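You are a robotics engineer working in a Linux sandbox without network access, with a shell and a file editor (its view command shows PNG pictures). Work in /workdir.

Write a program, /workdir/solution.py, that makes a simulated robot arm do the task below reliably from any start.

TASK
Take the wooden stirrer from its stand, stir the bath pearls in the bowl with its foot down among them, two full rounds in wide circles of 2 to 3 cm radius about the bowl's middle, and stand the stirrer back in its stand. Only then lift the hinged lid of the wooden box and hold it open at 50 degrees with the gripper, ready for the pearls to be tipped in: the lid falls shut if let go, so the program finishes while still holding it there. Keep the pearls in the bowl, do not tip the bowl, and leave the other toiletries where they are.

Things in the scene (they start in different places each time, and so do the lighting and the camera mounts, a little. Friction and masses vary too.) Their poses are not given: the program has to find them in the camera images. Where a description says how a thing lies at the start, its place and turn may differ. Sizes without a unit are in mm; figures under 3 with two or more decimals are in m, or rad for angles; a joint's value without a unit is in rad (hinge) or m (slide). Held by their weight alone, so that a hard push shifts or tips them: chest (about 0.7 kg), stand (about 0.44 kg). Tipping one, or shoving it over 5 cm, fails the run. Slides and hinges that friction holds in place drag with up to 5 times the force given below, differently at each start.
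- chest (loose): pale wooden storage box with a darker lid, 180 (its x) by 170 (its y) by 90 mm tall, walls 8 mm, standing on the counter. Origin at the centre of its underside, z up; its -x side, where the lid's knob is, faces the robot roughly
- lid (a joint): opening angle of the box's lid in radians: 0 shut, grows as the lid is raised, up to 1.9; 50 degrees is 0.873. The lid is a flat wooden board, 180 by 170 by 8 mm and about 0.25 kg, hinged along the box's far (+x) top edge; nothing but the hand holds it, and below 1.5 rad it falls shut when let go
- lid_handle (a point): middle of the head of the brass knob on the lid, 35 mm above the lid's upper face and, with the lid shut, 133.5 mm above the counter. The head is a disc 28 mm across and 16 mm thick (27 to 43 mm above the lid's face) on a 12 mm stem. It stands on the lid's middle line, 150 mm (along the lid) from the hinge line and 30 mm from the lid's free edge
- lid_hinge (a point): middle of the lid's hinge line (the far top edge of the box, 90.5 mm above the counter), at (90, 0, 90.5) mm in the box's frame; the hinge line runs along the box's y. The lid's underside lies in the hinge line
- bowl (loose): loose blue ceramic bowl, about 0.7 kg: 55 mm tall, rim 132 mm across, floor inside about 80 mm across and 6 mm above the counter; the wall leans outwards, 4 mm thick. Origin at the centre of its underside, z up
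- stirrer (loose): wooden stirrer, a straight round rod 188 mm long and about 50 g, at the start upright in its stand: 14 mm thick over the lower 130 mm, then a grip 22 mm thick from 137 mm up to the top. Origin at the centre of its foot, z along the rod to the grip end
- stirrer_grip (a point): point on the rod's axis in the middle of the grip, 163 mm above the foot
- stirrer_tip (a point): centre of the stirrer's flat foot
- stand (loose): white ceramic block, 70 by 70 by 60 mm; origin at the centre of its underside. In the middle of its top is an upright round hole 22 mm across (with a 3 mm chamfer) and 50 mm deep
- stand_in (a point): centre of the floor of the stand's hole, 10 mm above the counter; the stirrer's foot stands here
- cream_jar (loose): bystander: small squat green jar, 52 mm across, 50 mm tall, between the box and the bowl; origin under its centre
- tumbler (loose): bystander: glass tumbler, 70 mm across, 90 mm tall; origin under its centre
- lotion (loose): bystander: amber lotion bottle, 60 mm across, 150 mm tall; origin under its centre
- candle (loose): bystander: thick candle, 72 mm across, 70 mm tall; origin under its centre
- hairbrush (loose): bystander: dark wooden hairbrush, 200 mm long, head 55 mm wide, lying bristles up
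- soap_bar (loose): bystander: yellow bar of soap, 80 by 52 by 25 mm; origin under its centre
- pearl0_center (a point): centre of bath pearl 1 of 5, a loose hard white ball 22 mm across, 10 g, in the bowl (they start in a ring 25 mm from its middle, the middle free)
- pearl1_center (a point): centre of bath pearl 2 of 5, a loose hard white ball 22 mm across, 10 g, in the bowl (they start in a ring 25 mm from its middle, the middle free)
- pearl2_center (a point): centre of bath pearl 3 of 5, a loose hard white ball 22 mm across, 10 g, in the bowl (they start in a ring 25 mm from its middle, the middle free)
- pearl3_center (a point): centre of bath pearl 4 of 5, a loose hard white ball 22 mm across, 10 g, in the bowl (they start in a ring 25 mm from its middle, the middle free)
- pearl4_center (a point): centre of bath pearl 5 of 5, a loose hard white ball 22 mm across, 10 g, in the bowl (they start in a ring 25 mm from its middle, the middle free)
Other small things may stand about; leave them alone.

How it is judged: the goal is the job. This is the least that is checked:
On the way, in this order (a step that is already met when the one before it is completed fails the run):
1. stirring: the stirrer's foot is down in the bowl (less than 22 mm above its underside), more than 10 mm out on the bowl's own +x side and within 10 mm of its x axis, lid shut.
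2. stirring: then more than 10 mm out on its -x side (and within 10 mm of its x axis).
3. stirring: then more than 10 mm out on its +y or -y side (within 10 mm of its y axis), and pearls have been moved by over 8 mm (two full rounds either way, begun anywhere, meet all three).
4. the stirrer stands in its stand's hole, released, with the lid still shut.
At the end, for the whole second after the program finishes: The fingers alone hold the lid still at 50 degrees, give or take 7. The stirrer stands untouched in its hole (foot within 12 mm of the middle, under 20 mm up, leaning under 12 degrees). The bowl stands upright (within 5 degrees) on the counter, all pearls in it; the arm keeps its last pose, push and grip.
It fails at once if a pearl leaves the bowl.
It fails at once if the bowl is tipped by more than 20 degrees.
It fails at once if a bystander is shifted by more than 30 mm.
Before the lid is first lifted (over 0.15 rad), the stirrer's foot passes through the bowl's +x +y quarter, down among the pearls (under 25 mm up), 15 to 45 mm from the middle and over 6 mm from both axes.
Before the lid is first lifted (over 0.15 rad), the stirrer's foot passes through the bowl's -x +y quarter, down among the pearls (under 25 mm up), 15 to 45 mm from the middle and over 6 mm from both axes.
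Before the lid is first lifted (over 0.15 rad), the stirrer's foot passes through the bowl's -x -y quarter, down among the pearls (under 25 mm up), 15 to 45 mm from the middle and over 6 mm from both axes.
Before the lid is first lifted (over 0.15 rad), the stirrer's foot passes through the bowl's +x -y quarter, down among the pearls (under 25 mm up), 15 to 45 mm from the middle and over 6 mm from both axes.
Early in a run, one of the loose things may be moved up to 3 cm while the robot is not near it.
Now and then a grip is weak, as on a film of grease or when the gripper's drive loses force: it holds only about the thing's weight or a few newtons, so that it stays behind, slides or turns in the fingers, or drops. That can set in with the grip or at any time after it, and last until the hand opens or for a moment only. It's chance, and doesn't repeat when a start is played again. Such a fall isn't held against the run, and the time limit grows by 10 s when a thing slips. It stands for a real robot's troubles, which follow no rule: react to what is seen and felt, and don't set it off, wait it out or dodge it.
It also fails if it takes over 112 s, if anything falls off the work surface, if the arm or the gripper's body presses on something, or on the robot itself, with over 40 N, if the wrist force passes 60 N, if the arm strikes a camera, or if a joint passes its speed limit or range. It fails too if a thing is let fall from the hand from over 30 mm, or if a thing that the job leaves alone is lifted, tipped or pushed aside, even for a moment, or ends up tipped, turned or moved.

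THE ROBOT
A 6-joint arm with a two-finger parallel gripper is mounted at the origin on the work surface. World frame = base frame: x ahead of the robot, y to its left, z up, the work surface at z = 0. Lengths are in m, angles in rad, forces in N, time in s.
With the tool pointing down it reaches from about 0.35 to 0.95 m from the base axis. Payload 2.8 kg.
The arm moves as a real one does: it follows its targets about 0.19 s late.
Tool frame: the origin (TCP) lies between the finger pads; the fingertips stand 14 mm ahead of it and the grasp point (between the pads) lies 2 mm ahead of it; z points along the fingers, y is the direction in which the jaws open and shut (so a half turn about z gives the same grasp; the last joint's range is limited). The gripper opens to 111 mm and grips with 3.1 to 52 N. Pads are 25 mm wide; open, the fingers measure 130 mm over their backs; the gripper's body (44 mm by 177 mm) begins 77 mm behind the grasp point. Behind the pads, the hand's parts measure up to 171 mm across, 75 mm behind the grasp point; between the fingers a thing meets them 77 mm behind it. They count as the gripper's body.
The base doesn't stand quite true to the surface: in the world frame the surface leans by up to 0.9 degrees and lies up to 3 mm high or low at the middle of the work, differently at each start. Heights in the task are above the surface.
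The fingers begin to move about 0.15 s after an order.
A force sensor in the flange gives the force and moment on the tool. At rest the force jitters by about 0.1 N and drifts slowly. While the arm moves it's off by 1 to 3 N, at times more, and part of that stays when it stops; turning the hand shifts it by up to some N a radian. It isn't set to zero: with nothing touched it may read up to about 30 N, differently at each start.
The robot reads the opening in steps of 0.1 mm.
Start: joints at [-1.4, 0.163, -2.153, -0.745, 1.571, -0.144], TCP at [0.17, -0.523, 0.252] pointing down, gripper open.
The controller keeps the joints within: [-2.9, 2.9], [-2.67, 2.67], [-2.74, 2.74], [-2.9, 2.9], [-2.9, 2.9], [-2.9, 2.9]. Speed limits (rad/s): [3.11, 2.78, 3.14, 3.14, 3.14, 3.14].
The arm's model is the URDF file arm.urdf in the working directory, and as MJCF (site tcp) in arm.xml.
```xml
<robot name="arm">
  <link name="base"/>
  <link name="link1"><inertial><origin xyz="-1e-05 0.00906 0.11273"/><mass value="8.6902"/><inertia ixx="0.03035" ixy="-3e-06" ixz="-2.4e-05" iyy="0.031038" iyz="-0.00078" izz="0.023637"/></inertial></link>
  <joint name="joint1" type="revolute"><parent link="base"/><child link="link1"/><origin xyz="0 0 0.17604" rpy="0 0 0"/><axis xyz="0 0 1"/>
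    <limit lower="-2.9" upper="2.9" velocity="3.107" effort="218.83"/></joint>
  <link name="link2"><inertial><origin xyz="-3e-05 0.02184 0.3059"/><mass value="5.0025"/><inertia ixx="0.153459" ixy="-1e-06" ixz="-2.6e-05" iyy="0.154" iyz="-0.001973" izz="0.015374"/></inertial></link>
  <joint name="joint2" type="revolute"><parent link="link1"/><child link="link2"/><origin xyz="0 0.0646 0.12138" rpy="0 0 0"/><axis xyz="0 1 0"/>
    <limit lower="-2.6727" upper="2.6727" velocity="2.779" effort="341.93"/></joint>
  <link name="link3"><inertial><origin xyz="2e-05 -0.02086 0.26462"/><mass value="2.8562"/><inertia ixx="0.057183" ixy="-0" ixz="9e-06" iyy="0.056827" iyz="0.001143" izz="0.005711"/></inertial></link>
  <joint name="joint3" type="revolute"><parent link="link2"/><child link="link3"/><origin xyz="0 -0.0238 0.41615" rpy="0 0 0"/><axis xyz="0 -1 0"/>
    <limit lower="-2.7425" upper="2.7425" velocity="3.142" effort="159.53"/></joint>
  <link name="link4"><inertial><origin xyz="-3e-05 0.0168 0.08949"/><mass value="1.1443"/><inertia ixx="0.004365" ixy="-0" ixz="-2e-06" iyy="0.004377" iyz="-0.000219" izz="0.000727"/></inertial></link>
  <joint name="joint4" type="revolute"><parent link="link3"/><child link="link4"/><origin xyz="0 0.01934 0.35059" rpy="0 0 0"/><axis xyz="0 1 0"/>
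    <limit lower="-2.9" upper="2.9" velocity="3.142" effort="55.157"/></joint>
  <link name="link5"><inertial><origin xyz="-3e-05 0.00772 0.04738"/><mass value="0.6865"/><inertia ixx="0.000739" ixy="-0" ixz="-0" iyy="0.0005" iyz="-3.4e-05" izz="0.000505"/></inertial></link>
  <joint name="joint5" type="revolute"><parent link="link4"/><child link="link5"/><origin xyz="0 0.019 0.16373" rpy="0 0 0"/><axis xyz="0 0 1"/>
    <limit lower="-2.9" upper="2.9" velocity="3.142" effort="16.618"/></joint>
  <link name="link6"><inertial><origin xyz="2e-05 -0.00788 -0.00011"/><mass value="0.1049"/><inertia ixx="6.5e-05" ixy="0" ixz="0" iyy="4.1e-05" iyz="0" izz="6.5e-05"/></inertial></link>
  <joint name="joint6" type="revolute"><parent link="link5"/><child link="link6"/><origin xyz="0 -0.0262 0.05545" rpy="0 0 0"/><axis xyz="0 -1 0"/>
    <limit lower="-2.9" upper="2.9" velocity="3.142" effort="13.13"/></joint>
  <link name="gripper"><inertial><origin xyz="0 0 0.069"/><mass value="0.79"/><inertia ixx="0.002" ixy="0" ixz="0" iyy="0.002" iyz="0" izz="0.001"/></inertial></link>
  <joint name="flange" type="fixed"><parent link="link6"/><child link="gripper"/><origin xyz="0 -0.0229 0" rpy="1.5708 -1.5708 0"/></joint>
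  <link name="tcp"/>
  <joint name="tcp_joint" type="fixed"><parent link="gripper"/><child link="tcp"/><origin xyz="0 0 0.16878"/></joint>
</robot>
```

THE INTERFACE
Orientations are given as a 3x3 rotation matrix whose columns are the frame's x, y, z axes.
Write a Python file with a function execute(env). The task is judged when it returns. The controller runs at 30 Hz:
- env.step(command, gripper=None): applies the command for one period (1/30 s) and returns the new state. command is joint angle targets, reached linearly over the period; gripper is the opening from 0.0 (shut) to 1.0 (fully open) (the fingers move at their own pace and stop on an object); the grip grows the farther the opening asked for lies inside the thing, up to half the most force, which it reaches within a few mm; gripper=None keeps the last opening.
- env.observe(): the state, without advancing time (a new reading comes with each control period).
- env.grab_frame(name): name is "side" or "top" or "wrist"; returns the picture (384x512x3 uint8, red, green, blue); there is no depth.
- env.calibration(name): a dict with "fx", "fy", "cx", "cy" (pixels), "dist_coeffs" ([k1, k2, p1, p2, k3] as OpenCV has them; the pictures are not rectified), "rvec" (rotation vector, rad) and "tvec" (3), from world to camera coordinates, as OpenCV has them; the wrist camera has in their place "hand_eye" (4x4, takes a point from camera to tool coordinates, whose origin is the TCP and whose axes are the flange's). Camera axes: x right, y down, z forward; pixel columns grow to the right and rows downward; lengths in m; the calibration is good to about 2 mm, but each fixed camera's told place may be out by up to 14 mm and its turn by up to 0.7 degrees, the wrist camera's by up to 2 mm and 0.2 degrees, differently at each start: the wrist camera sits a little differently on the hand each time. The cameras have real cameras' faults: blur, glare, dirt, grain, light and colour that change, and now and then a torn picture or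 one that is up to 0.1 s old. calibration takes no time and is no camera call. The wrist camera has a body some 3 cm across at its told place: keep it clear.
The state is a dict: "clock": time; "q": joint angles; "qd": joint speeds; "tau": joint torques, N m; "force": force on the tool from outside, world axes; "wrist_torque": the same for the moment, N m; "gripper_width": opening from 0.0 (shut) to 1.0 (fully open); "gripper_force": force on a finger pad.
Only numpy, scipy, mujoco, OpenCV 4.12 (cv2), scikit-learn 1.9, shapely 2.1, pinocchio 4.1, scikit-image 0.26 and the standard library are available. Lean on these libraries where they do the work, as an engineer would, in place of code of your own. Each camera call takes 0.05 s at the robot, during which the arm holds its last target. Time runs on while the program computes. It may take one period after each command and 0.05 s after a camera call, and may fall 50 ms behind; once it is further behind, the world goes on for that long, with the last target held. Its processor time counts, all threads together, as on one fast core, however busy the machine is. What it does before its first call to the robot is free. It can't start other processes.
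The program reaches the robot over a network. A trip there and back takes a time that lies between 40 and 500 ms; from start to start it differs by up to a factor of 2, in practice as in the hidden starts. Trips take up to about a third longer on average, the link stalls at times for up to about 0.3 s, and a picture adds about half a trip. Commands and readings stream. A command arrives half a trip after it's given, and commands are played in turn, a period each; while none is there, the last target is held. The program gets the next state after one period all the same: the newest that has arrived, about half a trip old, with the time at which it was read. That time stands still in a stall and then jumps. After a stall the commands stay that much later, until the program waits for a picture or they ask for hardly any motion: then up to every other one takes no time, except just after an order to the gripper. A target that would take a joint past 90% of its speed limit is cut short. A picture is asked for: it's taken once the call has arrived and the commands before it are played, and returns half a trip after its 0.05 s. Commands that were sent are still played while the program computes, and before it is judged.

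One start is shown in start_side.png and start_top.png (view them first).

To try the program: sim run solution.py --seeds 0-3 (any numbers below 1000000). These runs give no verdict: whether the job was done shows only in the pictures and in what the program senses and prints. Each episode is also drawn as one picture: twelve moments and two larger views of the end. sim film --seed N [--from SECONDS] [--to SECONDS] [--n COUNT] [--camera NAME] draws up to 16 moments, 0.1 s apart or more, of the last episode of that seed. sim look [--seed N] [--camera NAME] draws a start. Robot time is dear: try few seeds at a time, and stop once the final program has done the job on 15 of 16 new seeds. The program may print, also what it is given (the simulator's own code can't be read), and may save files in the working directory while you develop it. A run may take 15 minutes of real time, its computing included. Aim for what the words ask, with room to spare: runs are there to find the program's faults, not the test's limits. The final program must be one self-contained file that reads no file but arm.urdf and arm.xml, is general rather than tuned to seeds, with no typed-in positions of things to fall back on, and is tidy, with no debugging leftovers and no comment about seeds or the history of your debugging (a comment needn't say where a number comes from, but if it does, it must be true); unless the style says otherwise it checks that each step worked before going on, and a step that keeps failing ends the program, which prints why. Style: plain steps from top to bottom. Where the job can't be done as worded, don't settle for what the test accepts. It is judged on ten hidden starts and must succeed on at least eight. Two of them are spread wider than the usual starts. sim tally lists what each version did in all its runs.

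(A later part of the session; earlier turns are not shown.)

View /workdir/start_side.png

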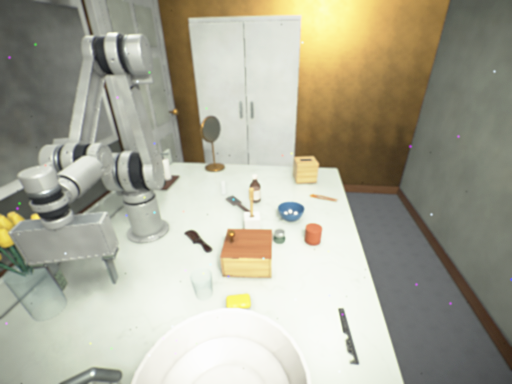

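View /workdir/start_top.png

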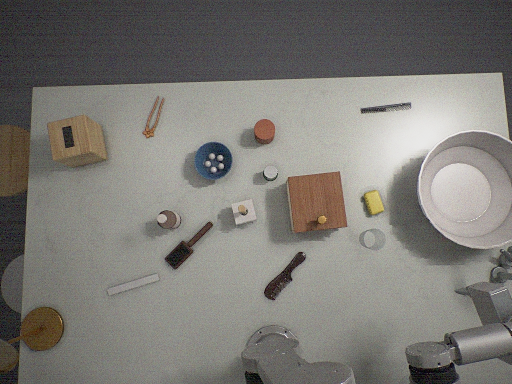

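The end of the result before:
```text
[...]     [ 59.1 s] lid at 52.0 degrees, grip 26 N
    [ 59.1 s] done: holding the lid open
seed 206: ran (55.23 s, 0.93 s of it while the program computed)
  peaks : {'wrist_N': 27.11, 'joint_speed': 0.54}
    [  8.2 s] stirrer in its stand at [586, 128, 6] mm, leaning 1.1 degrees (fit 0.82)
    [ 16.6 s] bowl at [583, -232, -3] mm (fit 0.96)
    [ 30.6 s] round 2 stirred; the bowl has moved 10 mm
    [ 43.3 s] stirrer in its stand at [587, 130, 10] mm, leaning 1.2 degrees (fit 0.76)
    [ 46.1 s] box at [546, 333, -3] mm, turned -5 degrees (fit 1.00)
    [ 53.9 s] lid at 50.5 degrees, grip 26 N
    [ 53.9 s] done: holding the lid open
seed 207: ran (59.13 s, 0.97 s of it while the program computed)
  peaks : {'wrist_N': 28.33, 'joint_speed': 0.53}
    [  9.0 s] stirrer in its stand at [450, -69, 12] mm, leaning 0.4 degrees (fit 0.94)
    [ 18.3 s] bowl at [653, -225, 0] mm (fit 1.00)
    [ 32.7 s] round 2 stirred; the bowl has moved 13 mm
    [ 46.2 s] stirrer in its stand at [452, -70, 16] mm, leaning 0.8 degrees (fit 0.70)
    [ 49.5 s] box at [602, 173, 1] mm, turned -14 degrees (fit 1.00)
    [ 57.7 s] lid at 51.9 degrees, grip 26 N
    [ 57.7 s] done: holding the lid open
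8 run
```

```bash
cd /workdir; sim run solution.py --seeds 208-215 > dev/f2.txt; grep -v "near \[\|stand at \[.*match\|pearls are\|drawn\|printed\|round 1" dev/f2.txt | sed 's/(forces smoothed.*limit)//'
```

```text
seed 208: ran (86.52 s, 1.44 s of it while the program computed)
  peaks : {'wrist_N': 7.88, 'joint_speed': 0.54}
    [  8.3 s] stirrer in its stand at [540, -52, 11] mm, leaning 0.3 degrees (fit 0.89)
    [ 16.6 s] bowl at [530, -263, -1] mm (fit 0.97)
    [ 25.6 s] weak grip: the stirrer swung 11 mm and slid 1 mm at 18 N
    [ 39.3 s] stirrer in its stand at [542, -53, 10] mm, leaning 0.3 degrees (fit 0.88)
    [ 47.5 s] bowl at [531, -262, 0] mm (fit 1.00)
    [ 61.6 s] round 2 stirred; the bowl has moved 12 mm
    [ 74.3 s] stirrer in its stand at [542, -51, 7] mm, leaning 1.0 degrees (fit 0.86)
    [ 77.2 s] box at [638, 204, 2] mm, turned 0 degrees (fit 1.00)
    [ 85.2 s] lid at 51.3 degrees, grip 26 N
    [ 85.2 s] done: holding the lid open
seed 209: ran (91.18 s, 1.5 s of it while the program computed)
  peaks : {'wrist_N': 27.03, 'joint_speed': 0.53}
    [  9.0 s] stirrer in its stand at [450, 111, 12] mm, leaning 0.4 degrees (fit 0.88)
    [ 17.8 s] bowl at [486, 278, 2] mm (fit 1.00)
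    [ 27.0 s] weak grip: the stirrer swung 15 mm and slid -4 mm at 26 N
    [ 41.7 s] stirrer in its stand at [452, 110, 10] mm, leaning 1.1 degrees (fit 0.88)
    [ 50.6 s] bowl at [491, 275, 2] mm (fit 1.00)
    [ 64.9 s] round 2 stirred; the bowl has moved 7 mm
    [ 78.2 s] stirrer in its stand at [451, 110, 12] mm, leaning 0.1 degrees (fit 0.86)
    [ 81.5 s] box at [535, -139, 2] mm, turned -14 degrees (fit 1.00)
    [ 89.8 s] lid at 51.4 degrees, grip 26 N
    [ 89.8 s] done: holding the lid open
seed 210: ran (67.94 s, 0.96 s of it while the program computed)
  peaks : {'wrist_N': 26.93, 'joint_speed': 0.53}
    [  8.9 s] stirrer in its stand at [427, 100, 8] mm, leaning 0.9 degrees (fit 0.87)
    [ 13.5 s] weak grip: the stirrer swung 0 mm and slid -1 mm at 8 N
    [ 14.0 s] going for the stirrer again: the grip is too weak to carry it
    [ 18.4 s] stirrer in its stand at [425, 98, 6] mm, leaning 0.9 degrees (fit 0.87)
    [ 27.5 s] bowl at [554, 281, -4] mm (fit 0.99)
    [ 41.8 s] round 2 stirred; the bowl has moved 15 mm
    [ 55.1 s] stirrer in its stand at [427, 100, 6] mm, leaning 1.1 degrees (fit 0.61)
    [ 58.4 s] box at [587, -149, 0] mm, turned 26 degrees (fit 1.00)
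    [ 66.6 s] lid at 49.9 degrees, grip 26 N
    [ 66.6 s] done: holding the lid open
seed 211: ran (54.68 s, 0.84 s of it while the program computed)
  peaks : {'wrist_N': 21.15, 'joint_speed': 0.53}
    [  8.2 s] stirrer in its stand at [539, -13, 8] mm, leaning 0.5 degrees (fit 0.88)
    [ 16.3 s] bowl at [536, -147, -4] mm (fit 0.97)
    [ 30.3 s] round 2 stirred; the bowl has moved 14 mm
    [ 42.7 s] stirrer in its stand at [539, -14, 9] mm, leaning 0.6 degrees (fit 0.82)
    [ 45.5 s] box at [573, 257, 1] mm, turned 20 degrees (fit 1.00)
    [ 53.3 s] lid at 51.0 degrees, grip 26 N
    [ 53.3 s] done: holding the lid open
seed 212: ran (58.27 s, 0.89 s of it while the program computed)
  peaks : {'wrist_N': 25.17, 'joint_speed': 0.55}
    [  8.8 s] stirrer in its stand at [426, -86, 12] mm, leaning 0.9 degrees (fit 0.87)
    [ 17.9 s] bowl at [621, 271, 2] mm (fit 0.96)
    [ 32.2 s] round 2 stirred; the bowl has moved 4 mm
    [ 45.4 s] stirrer in its stand at [424, -87, 12] mm, leaning 0.9 degrees (fit 0.88)
    [ 48.7 s] box at [619, -132, 5] mm, turned 34 degrees (fit 0.99)
    [ 56.9 s] lid at 49.3 degrees, grip 26 N
    [ 56.9 s] done: holding the lid open
seed 213: ran (57.09 s, 0.92 s of it while the program computed)
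  peaks : {'wrist_N': 29.88, 'joint_speed': 0.53}
    [  8.4 s] stirrer in its stand at [410, 135, 9] mm, leaning 1.3 degrees (fit 0.70)
    [ 17.4 s] bowl at [592, 248, 0] mm (fit 0.94)
    [ 31.6 s] round 2 stirred; the bowl has moved 6 mm
    [ 44.6 s] stirrer in its stand at [410, 134, 10] mm, leaning 1.1 degrees (fit 0.80)
    [ 47.7 s] box at [573, -155, 2] mm, turned 7 degrees (fit 1.00)
    [ 55.7 s] lid at 50.1 degrees, grip 26 N
    [ 55.7 s] done: holding the lid open
seed 214: ran (56.67 s, 1.04 s of it while the program computed)
  peaks : {'wrist_N': 28.54, 'joint_speed': 0.53}
    [  8.4 s] stirrer in its stand at [552, 105, 10] mm, leaning 1.1 degrees (fit 0.70)
    [ 16.9 s] bowl at [637, -200, -2] mm (fit 0.96)
    [ 31.1 s] round 2 stirred; the bowl has moved 8 mm
    [ 43.9 s] stirrer in its stand at [556, 100, 9] mm, leaning 1.0 degrees (fit 0.55)
    [ 46.9 s] box at [492, 267, 3] mm, turned 5 degrees (fit 1.00)
    [ 54.9 s] lid at 50.3 degrees, grip 26 N
    [ 55.3 s] lid at 50.0 degrees, grip 26 N
    [ 55.3 s] done: holding the lid open
seed 215: ran (58.19 s, 0.75 s of it while the program computed)
  peaks : {'wrist_N': 20.91, 'joint_speed': 0.53}
    [  8.8 s] stirrer in its stand at [459, -43, 9] mm, leaning 0.9 degrees (fit 0.89)
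    [ 17.9 s] bowl at [513, -350, -1] mm (fit 0.99)
    [ 32.1 s] round 2 stirred; the bowl has moved 13 mm
    [ 45.4 s] stirrer in its stand at [461, -42, 11] mm, leaning 1.4 degrees (fit 0.85)
    [ 48.7 s] box at [603, 182, -3] mm, turned 17 degrees (fit 1.00)
    [ 56.8 s] lid at 51.1 degrees, grip 26 N
    [ 56.8 s] done: holding the lid open
8 run
```

```bash
cd /workdir && sim tally | tail -30; ls pics | grep -E '20[0-9]|21[0-5]' | head -40; python -c "
import cv2,glob
f=sorted(glob.glob('pics/film_*_2[01][0-9].png'));print(f,[cv2.imread(x).shape for x in f[:2]])"
```

```text
versions 1-9: 18 runs
version 10, dev/rec.py: 1 runs, on seeds 15; peak wrist force 3 N, highest fall 48 mm, largest shift of a thing to be left alone 1 mm
version 11, dev/rec.py: 1 runs, on seeds 16; peak wrist force 47 N, highest fall 104 mm, largest shift of a thing to be left alone 0 mm
version 12, dev/rec.py: 1 runs, on seeds 16; peak wrist force 29 N, highest fall 120 mm, largest shift of a thing to be left alone 0 mm
version 13, dev/rec.py: 2 runs, on seeds 15,17; peak wrist force 44 N, highest fall 54 mm, largest shift of a thing to be left alone 0 mm
version 14, dev/rec.py: 2 runs, on seeds 17-18; peak wrist force 3 N, highest fall 57 mm, largest shift of a thing to be left alone 15 mm
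version 15, dev/rec.py: 1 runs, on seeds 19; peak wrist force 25 N, highest fall 82 mm, largest shift of a thing to be left alone 0 mm
version 16, dev/rec.py: 3 runs, on seeds 2,6-7; peak wrist force 8 N, highest fall 0 mm, largest shift of a thing to be left alone 0 mm
version 17, dev/rec.py: 2 runs, on seeds 17-18; peak wrist force 32 N, highest fall 53 mm, largest shift of a thing to be left alone 9 mm
version 18, solution.py: 16 runs, on seeds 100-115; peak wrist force 31 N, highest fall 2 mm, largest shift of a thing to be left alone 0 mm
version 19, dev/rec.py: 1 runs, on seeds 113; peak wrist force 3 N, highest fall 0 mm, largest shift of a thing to be left alone 0 mm
version 20, solution.py: 1 runs, on seeds 113; peak wrist force 20 N, highest fall 1 mm, largest shift of a thing to be left alone 0 mm
version 21, solution.py as it stands: 16 runs, on seeds 200-215; peak wrist force 31 N, highest fall 7 mm, largest shift of a thing to be left alone 0 mm
film_57_200.png
film_57_201.png
film_57_202.png
film_57_203.png
film_57_204.png
film_57_205.png
film_57_206.png
film_57_207.png
film_65_208.png
film_65_209.png
film_65_210.png
film_65_211.png
film_65_212.png
film_65_213.png
film_65_214.png
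film_65_215.png
['pics/film_57_200.png', 'pics/film_57_201.png', 'pics/film_57_202.png', 'pics/film_57_203.png', 'pics/film_57_204.png', 'pics/film_57_205.png', 'pics/film_57_206.png', 'pics/film_57_207.png', 'pics/film_65_208.png', 'pics/film_65_209.png', 'pics/film_65_210.png', 'pics/film_65_211.png', 'pics/film_65_212.png', 'pics/film_65_213.png', 'pics/film_65_214.png', 'pics/film_65_215.png'] [(1125, 1200, 3), (1125, 1200, 3)]
```

View /workdir/pics/film_57_202.png

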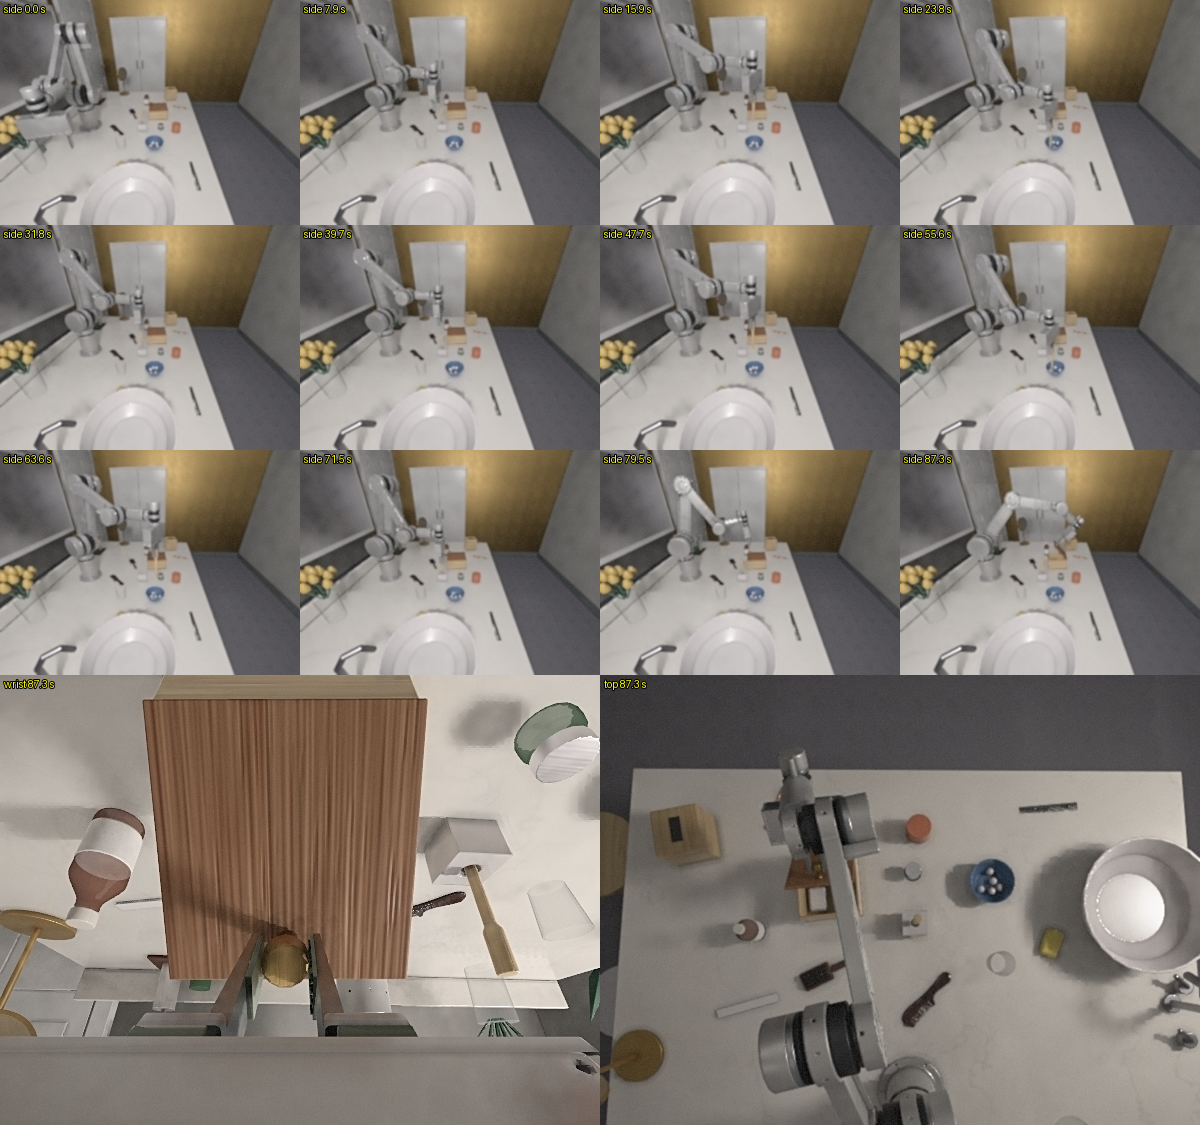

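```bash
cd /workdir && python -c "
import cv2,glob,numpy as np
f=sorted(glob.glob('pics/film_*_2[01][0-9].png'))
for k in range(2):
    t=[]
    for x in f[k*8:k*8+8]:
        im=cv2.imread(x)[675:].copy()
        cv2.putText(im,x[-7:-4],(120,30),0,1,(0,0,255),2)
        t.append(cv2.resize(im,(1000,375),interpolation=cv2.INTER_AREA))
    cv2.imwrite(f'dev/end{k}.png',np.vstack([np.hstack(t[i:i+2]) for i in range(0,8,2)]))
"
```

View /workdir/dev/end0.png

View /workdir/dev/end1.png

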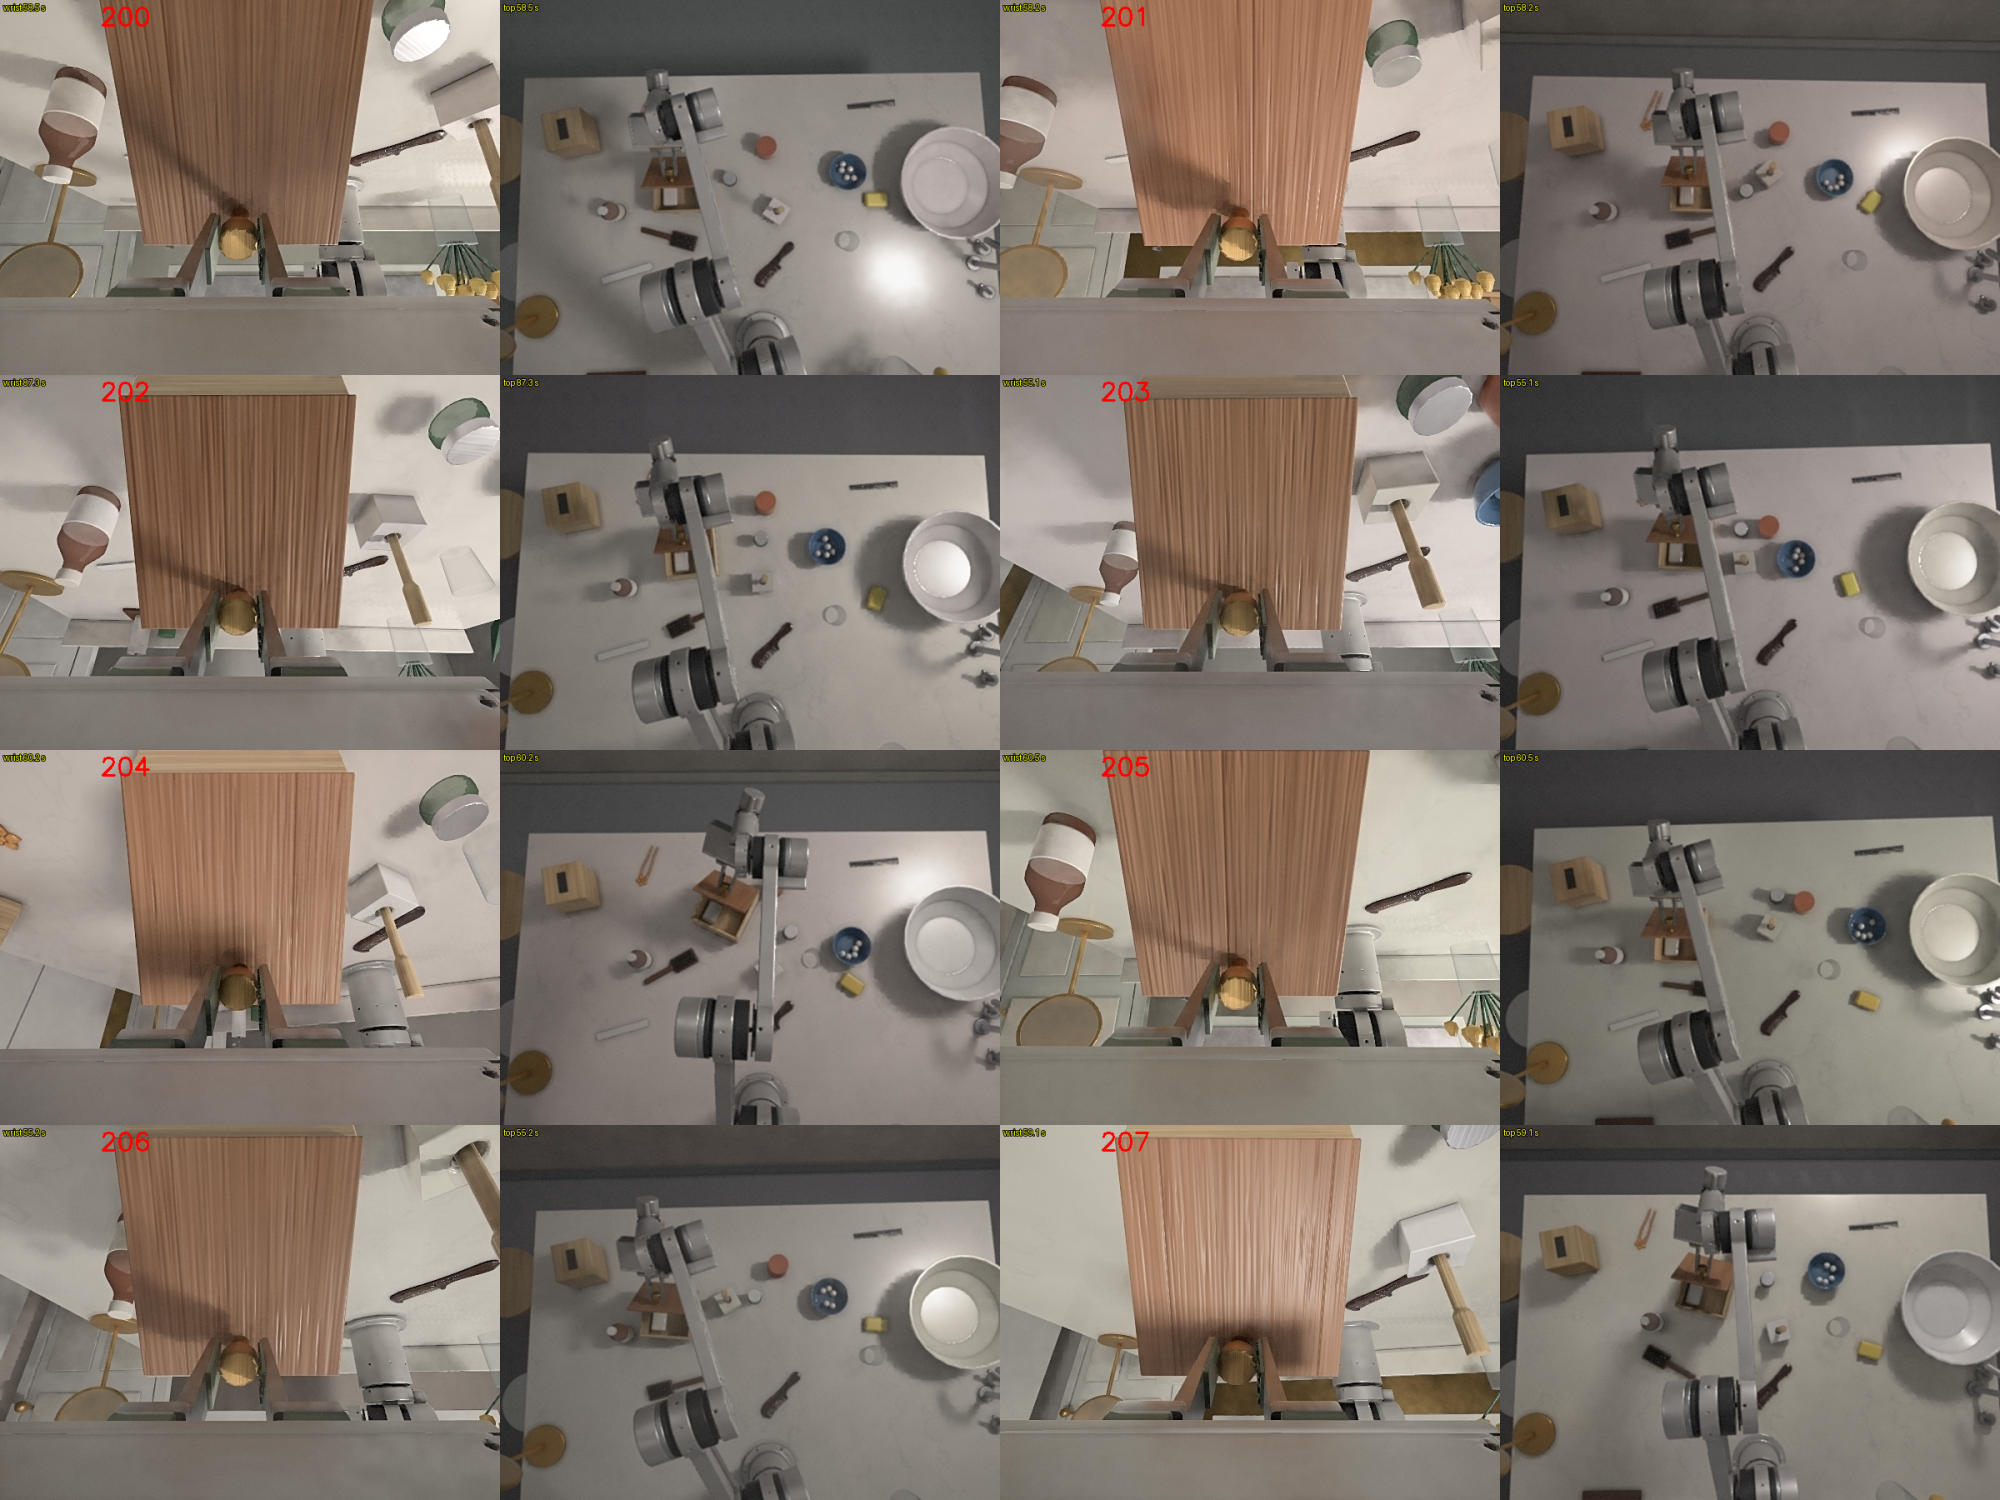

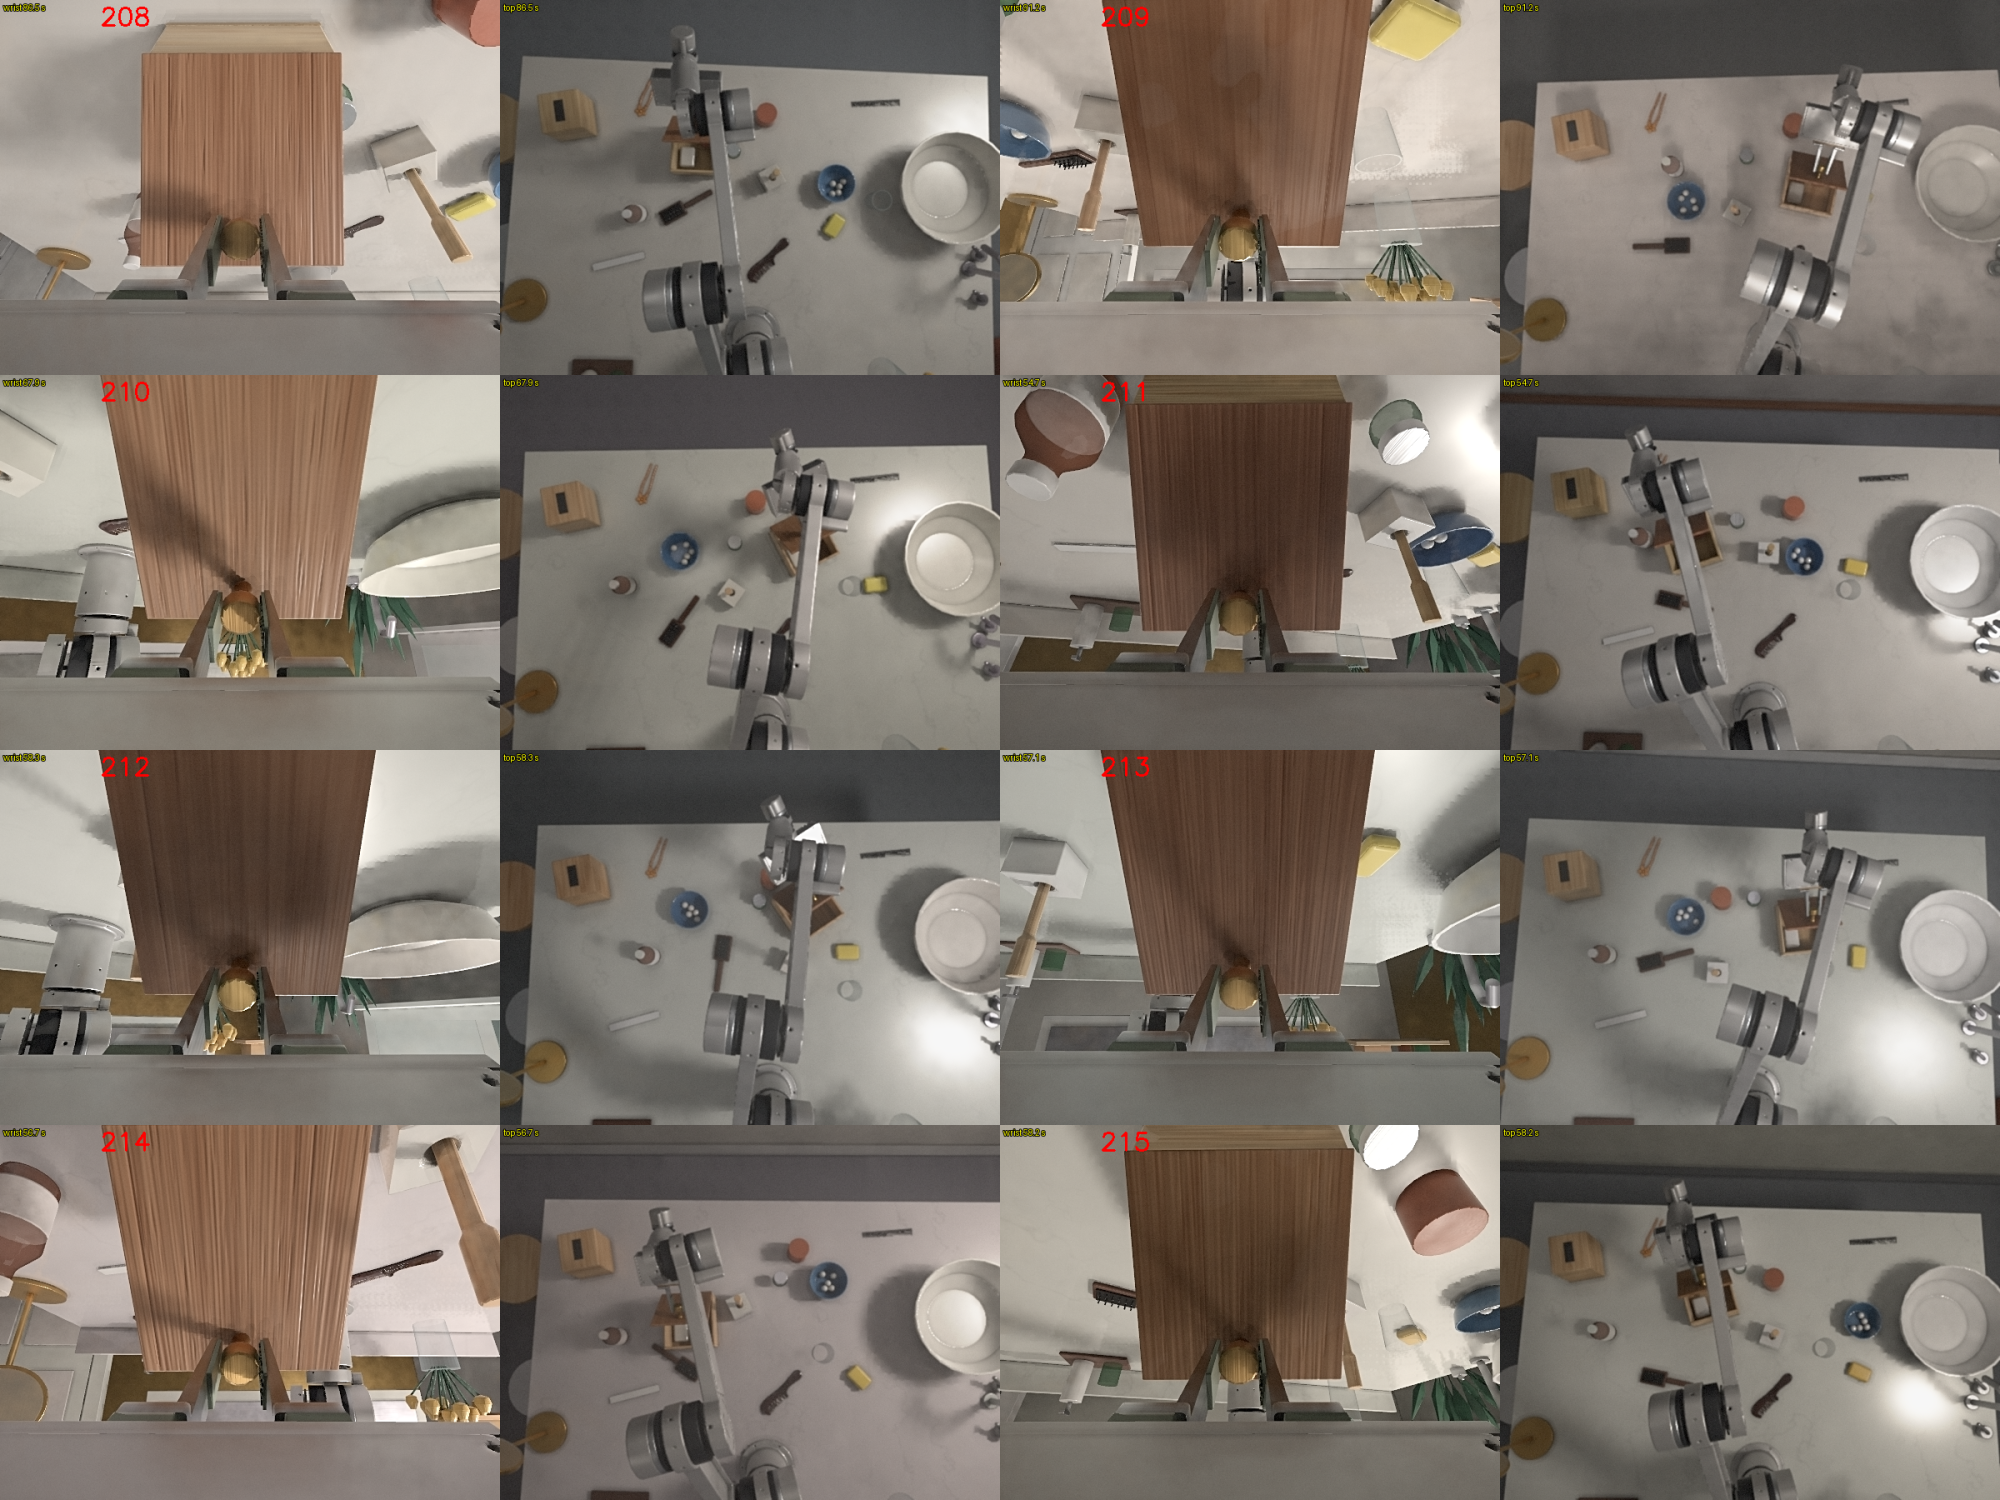

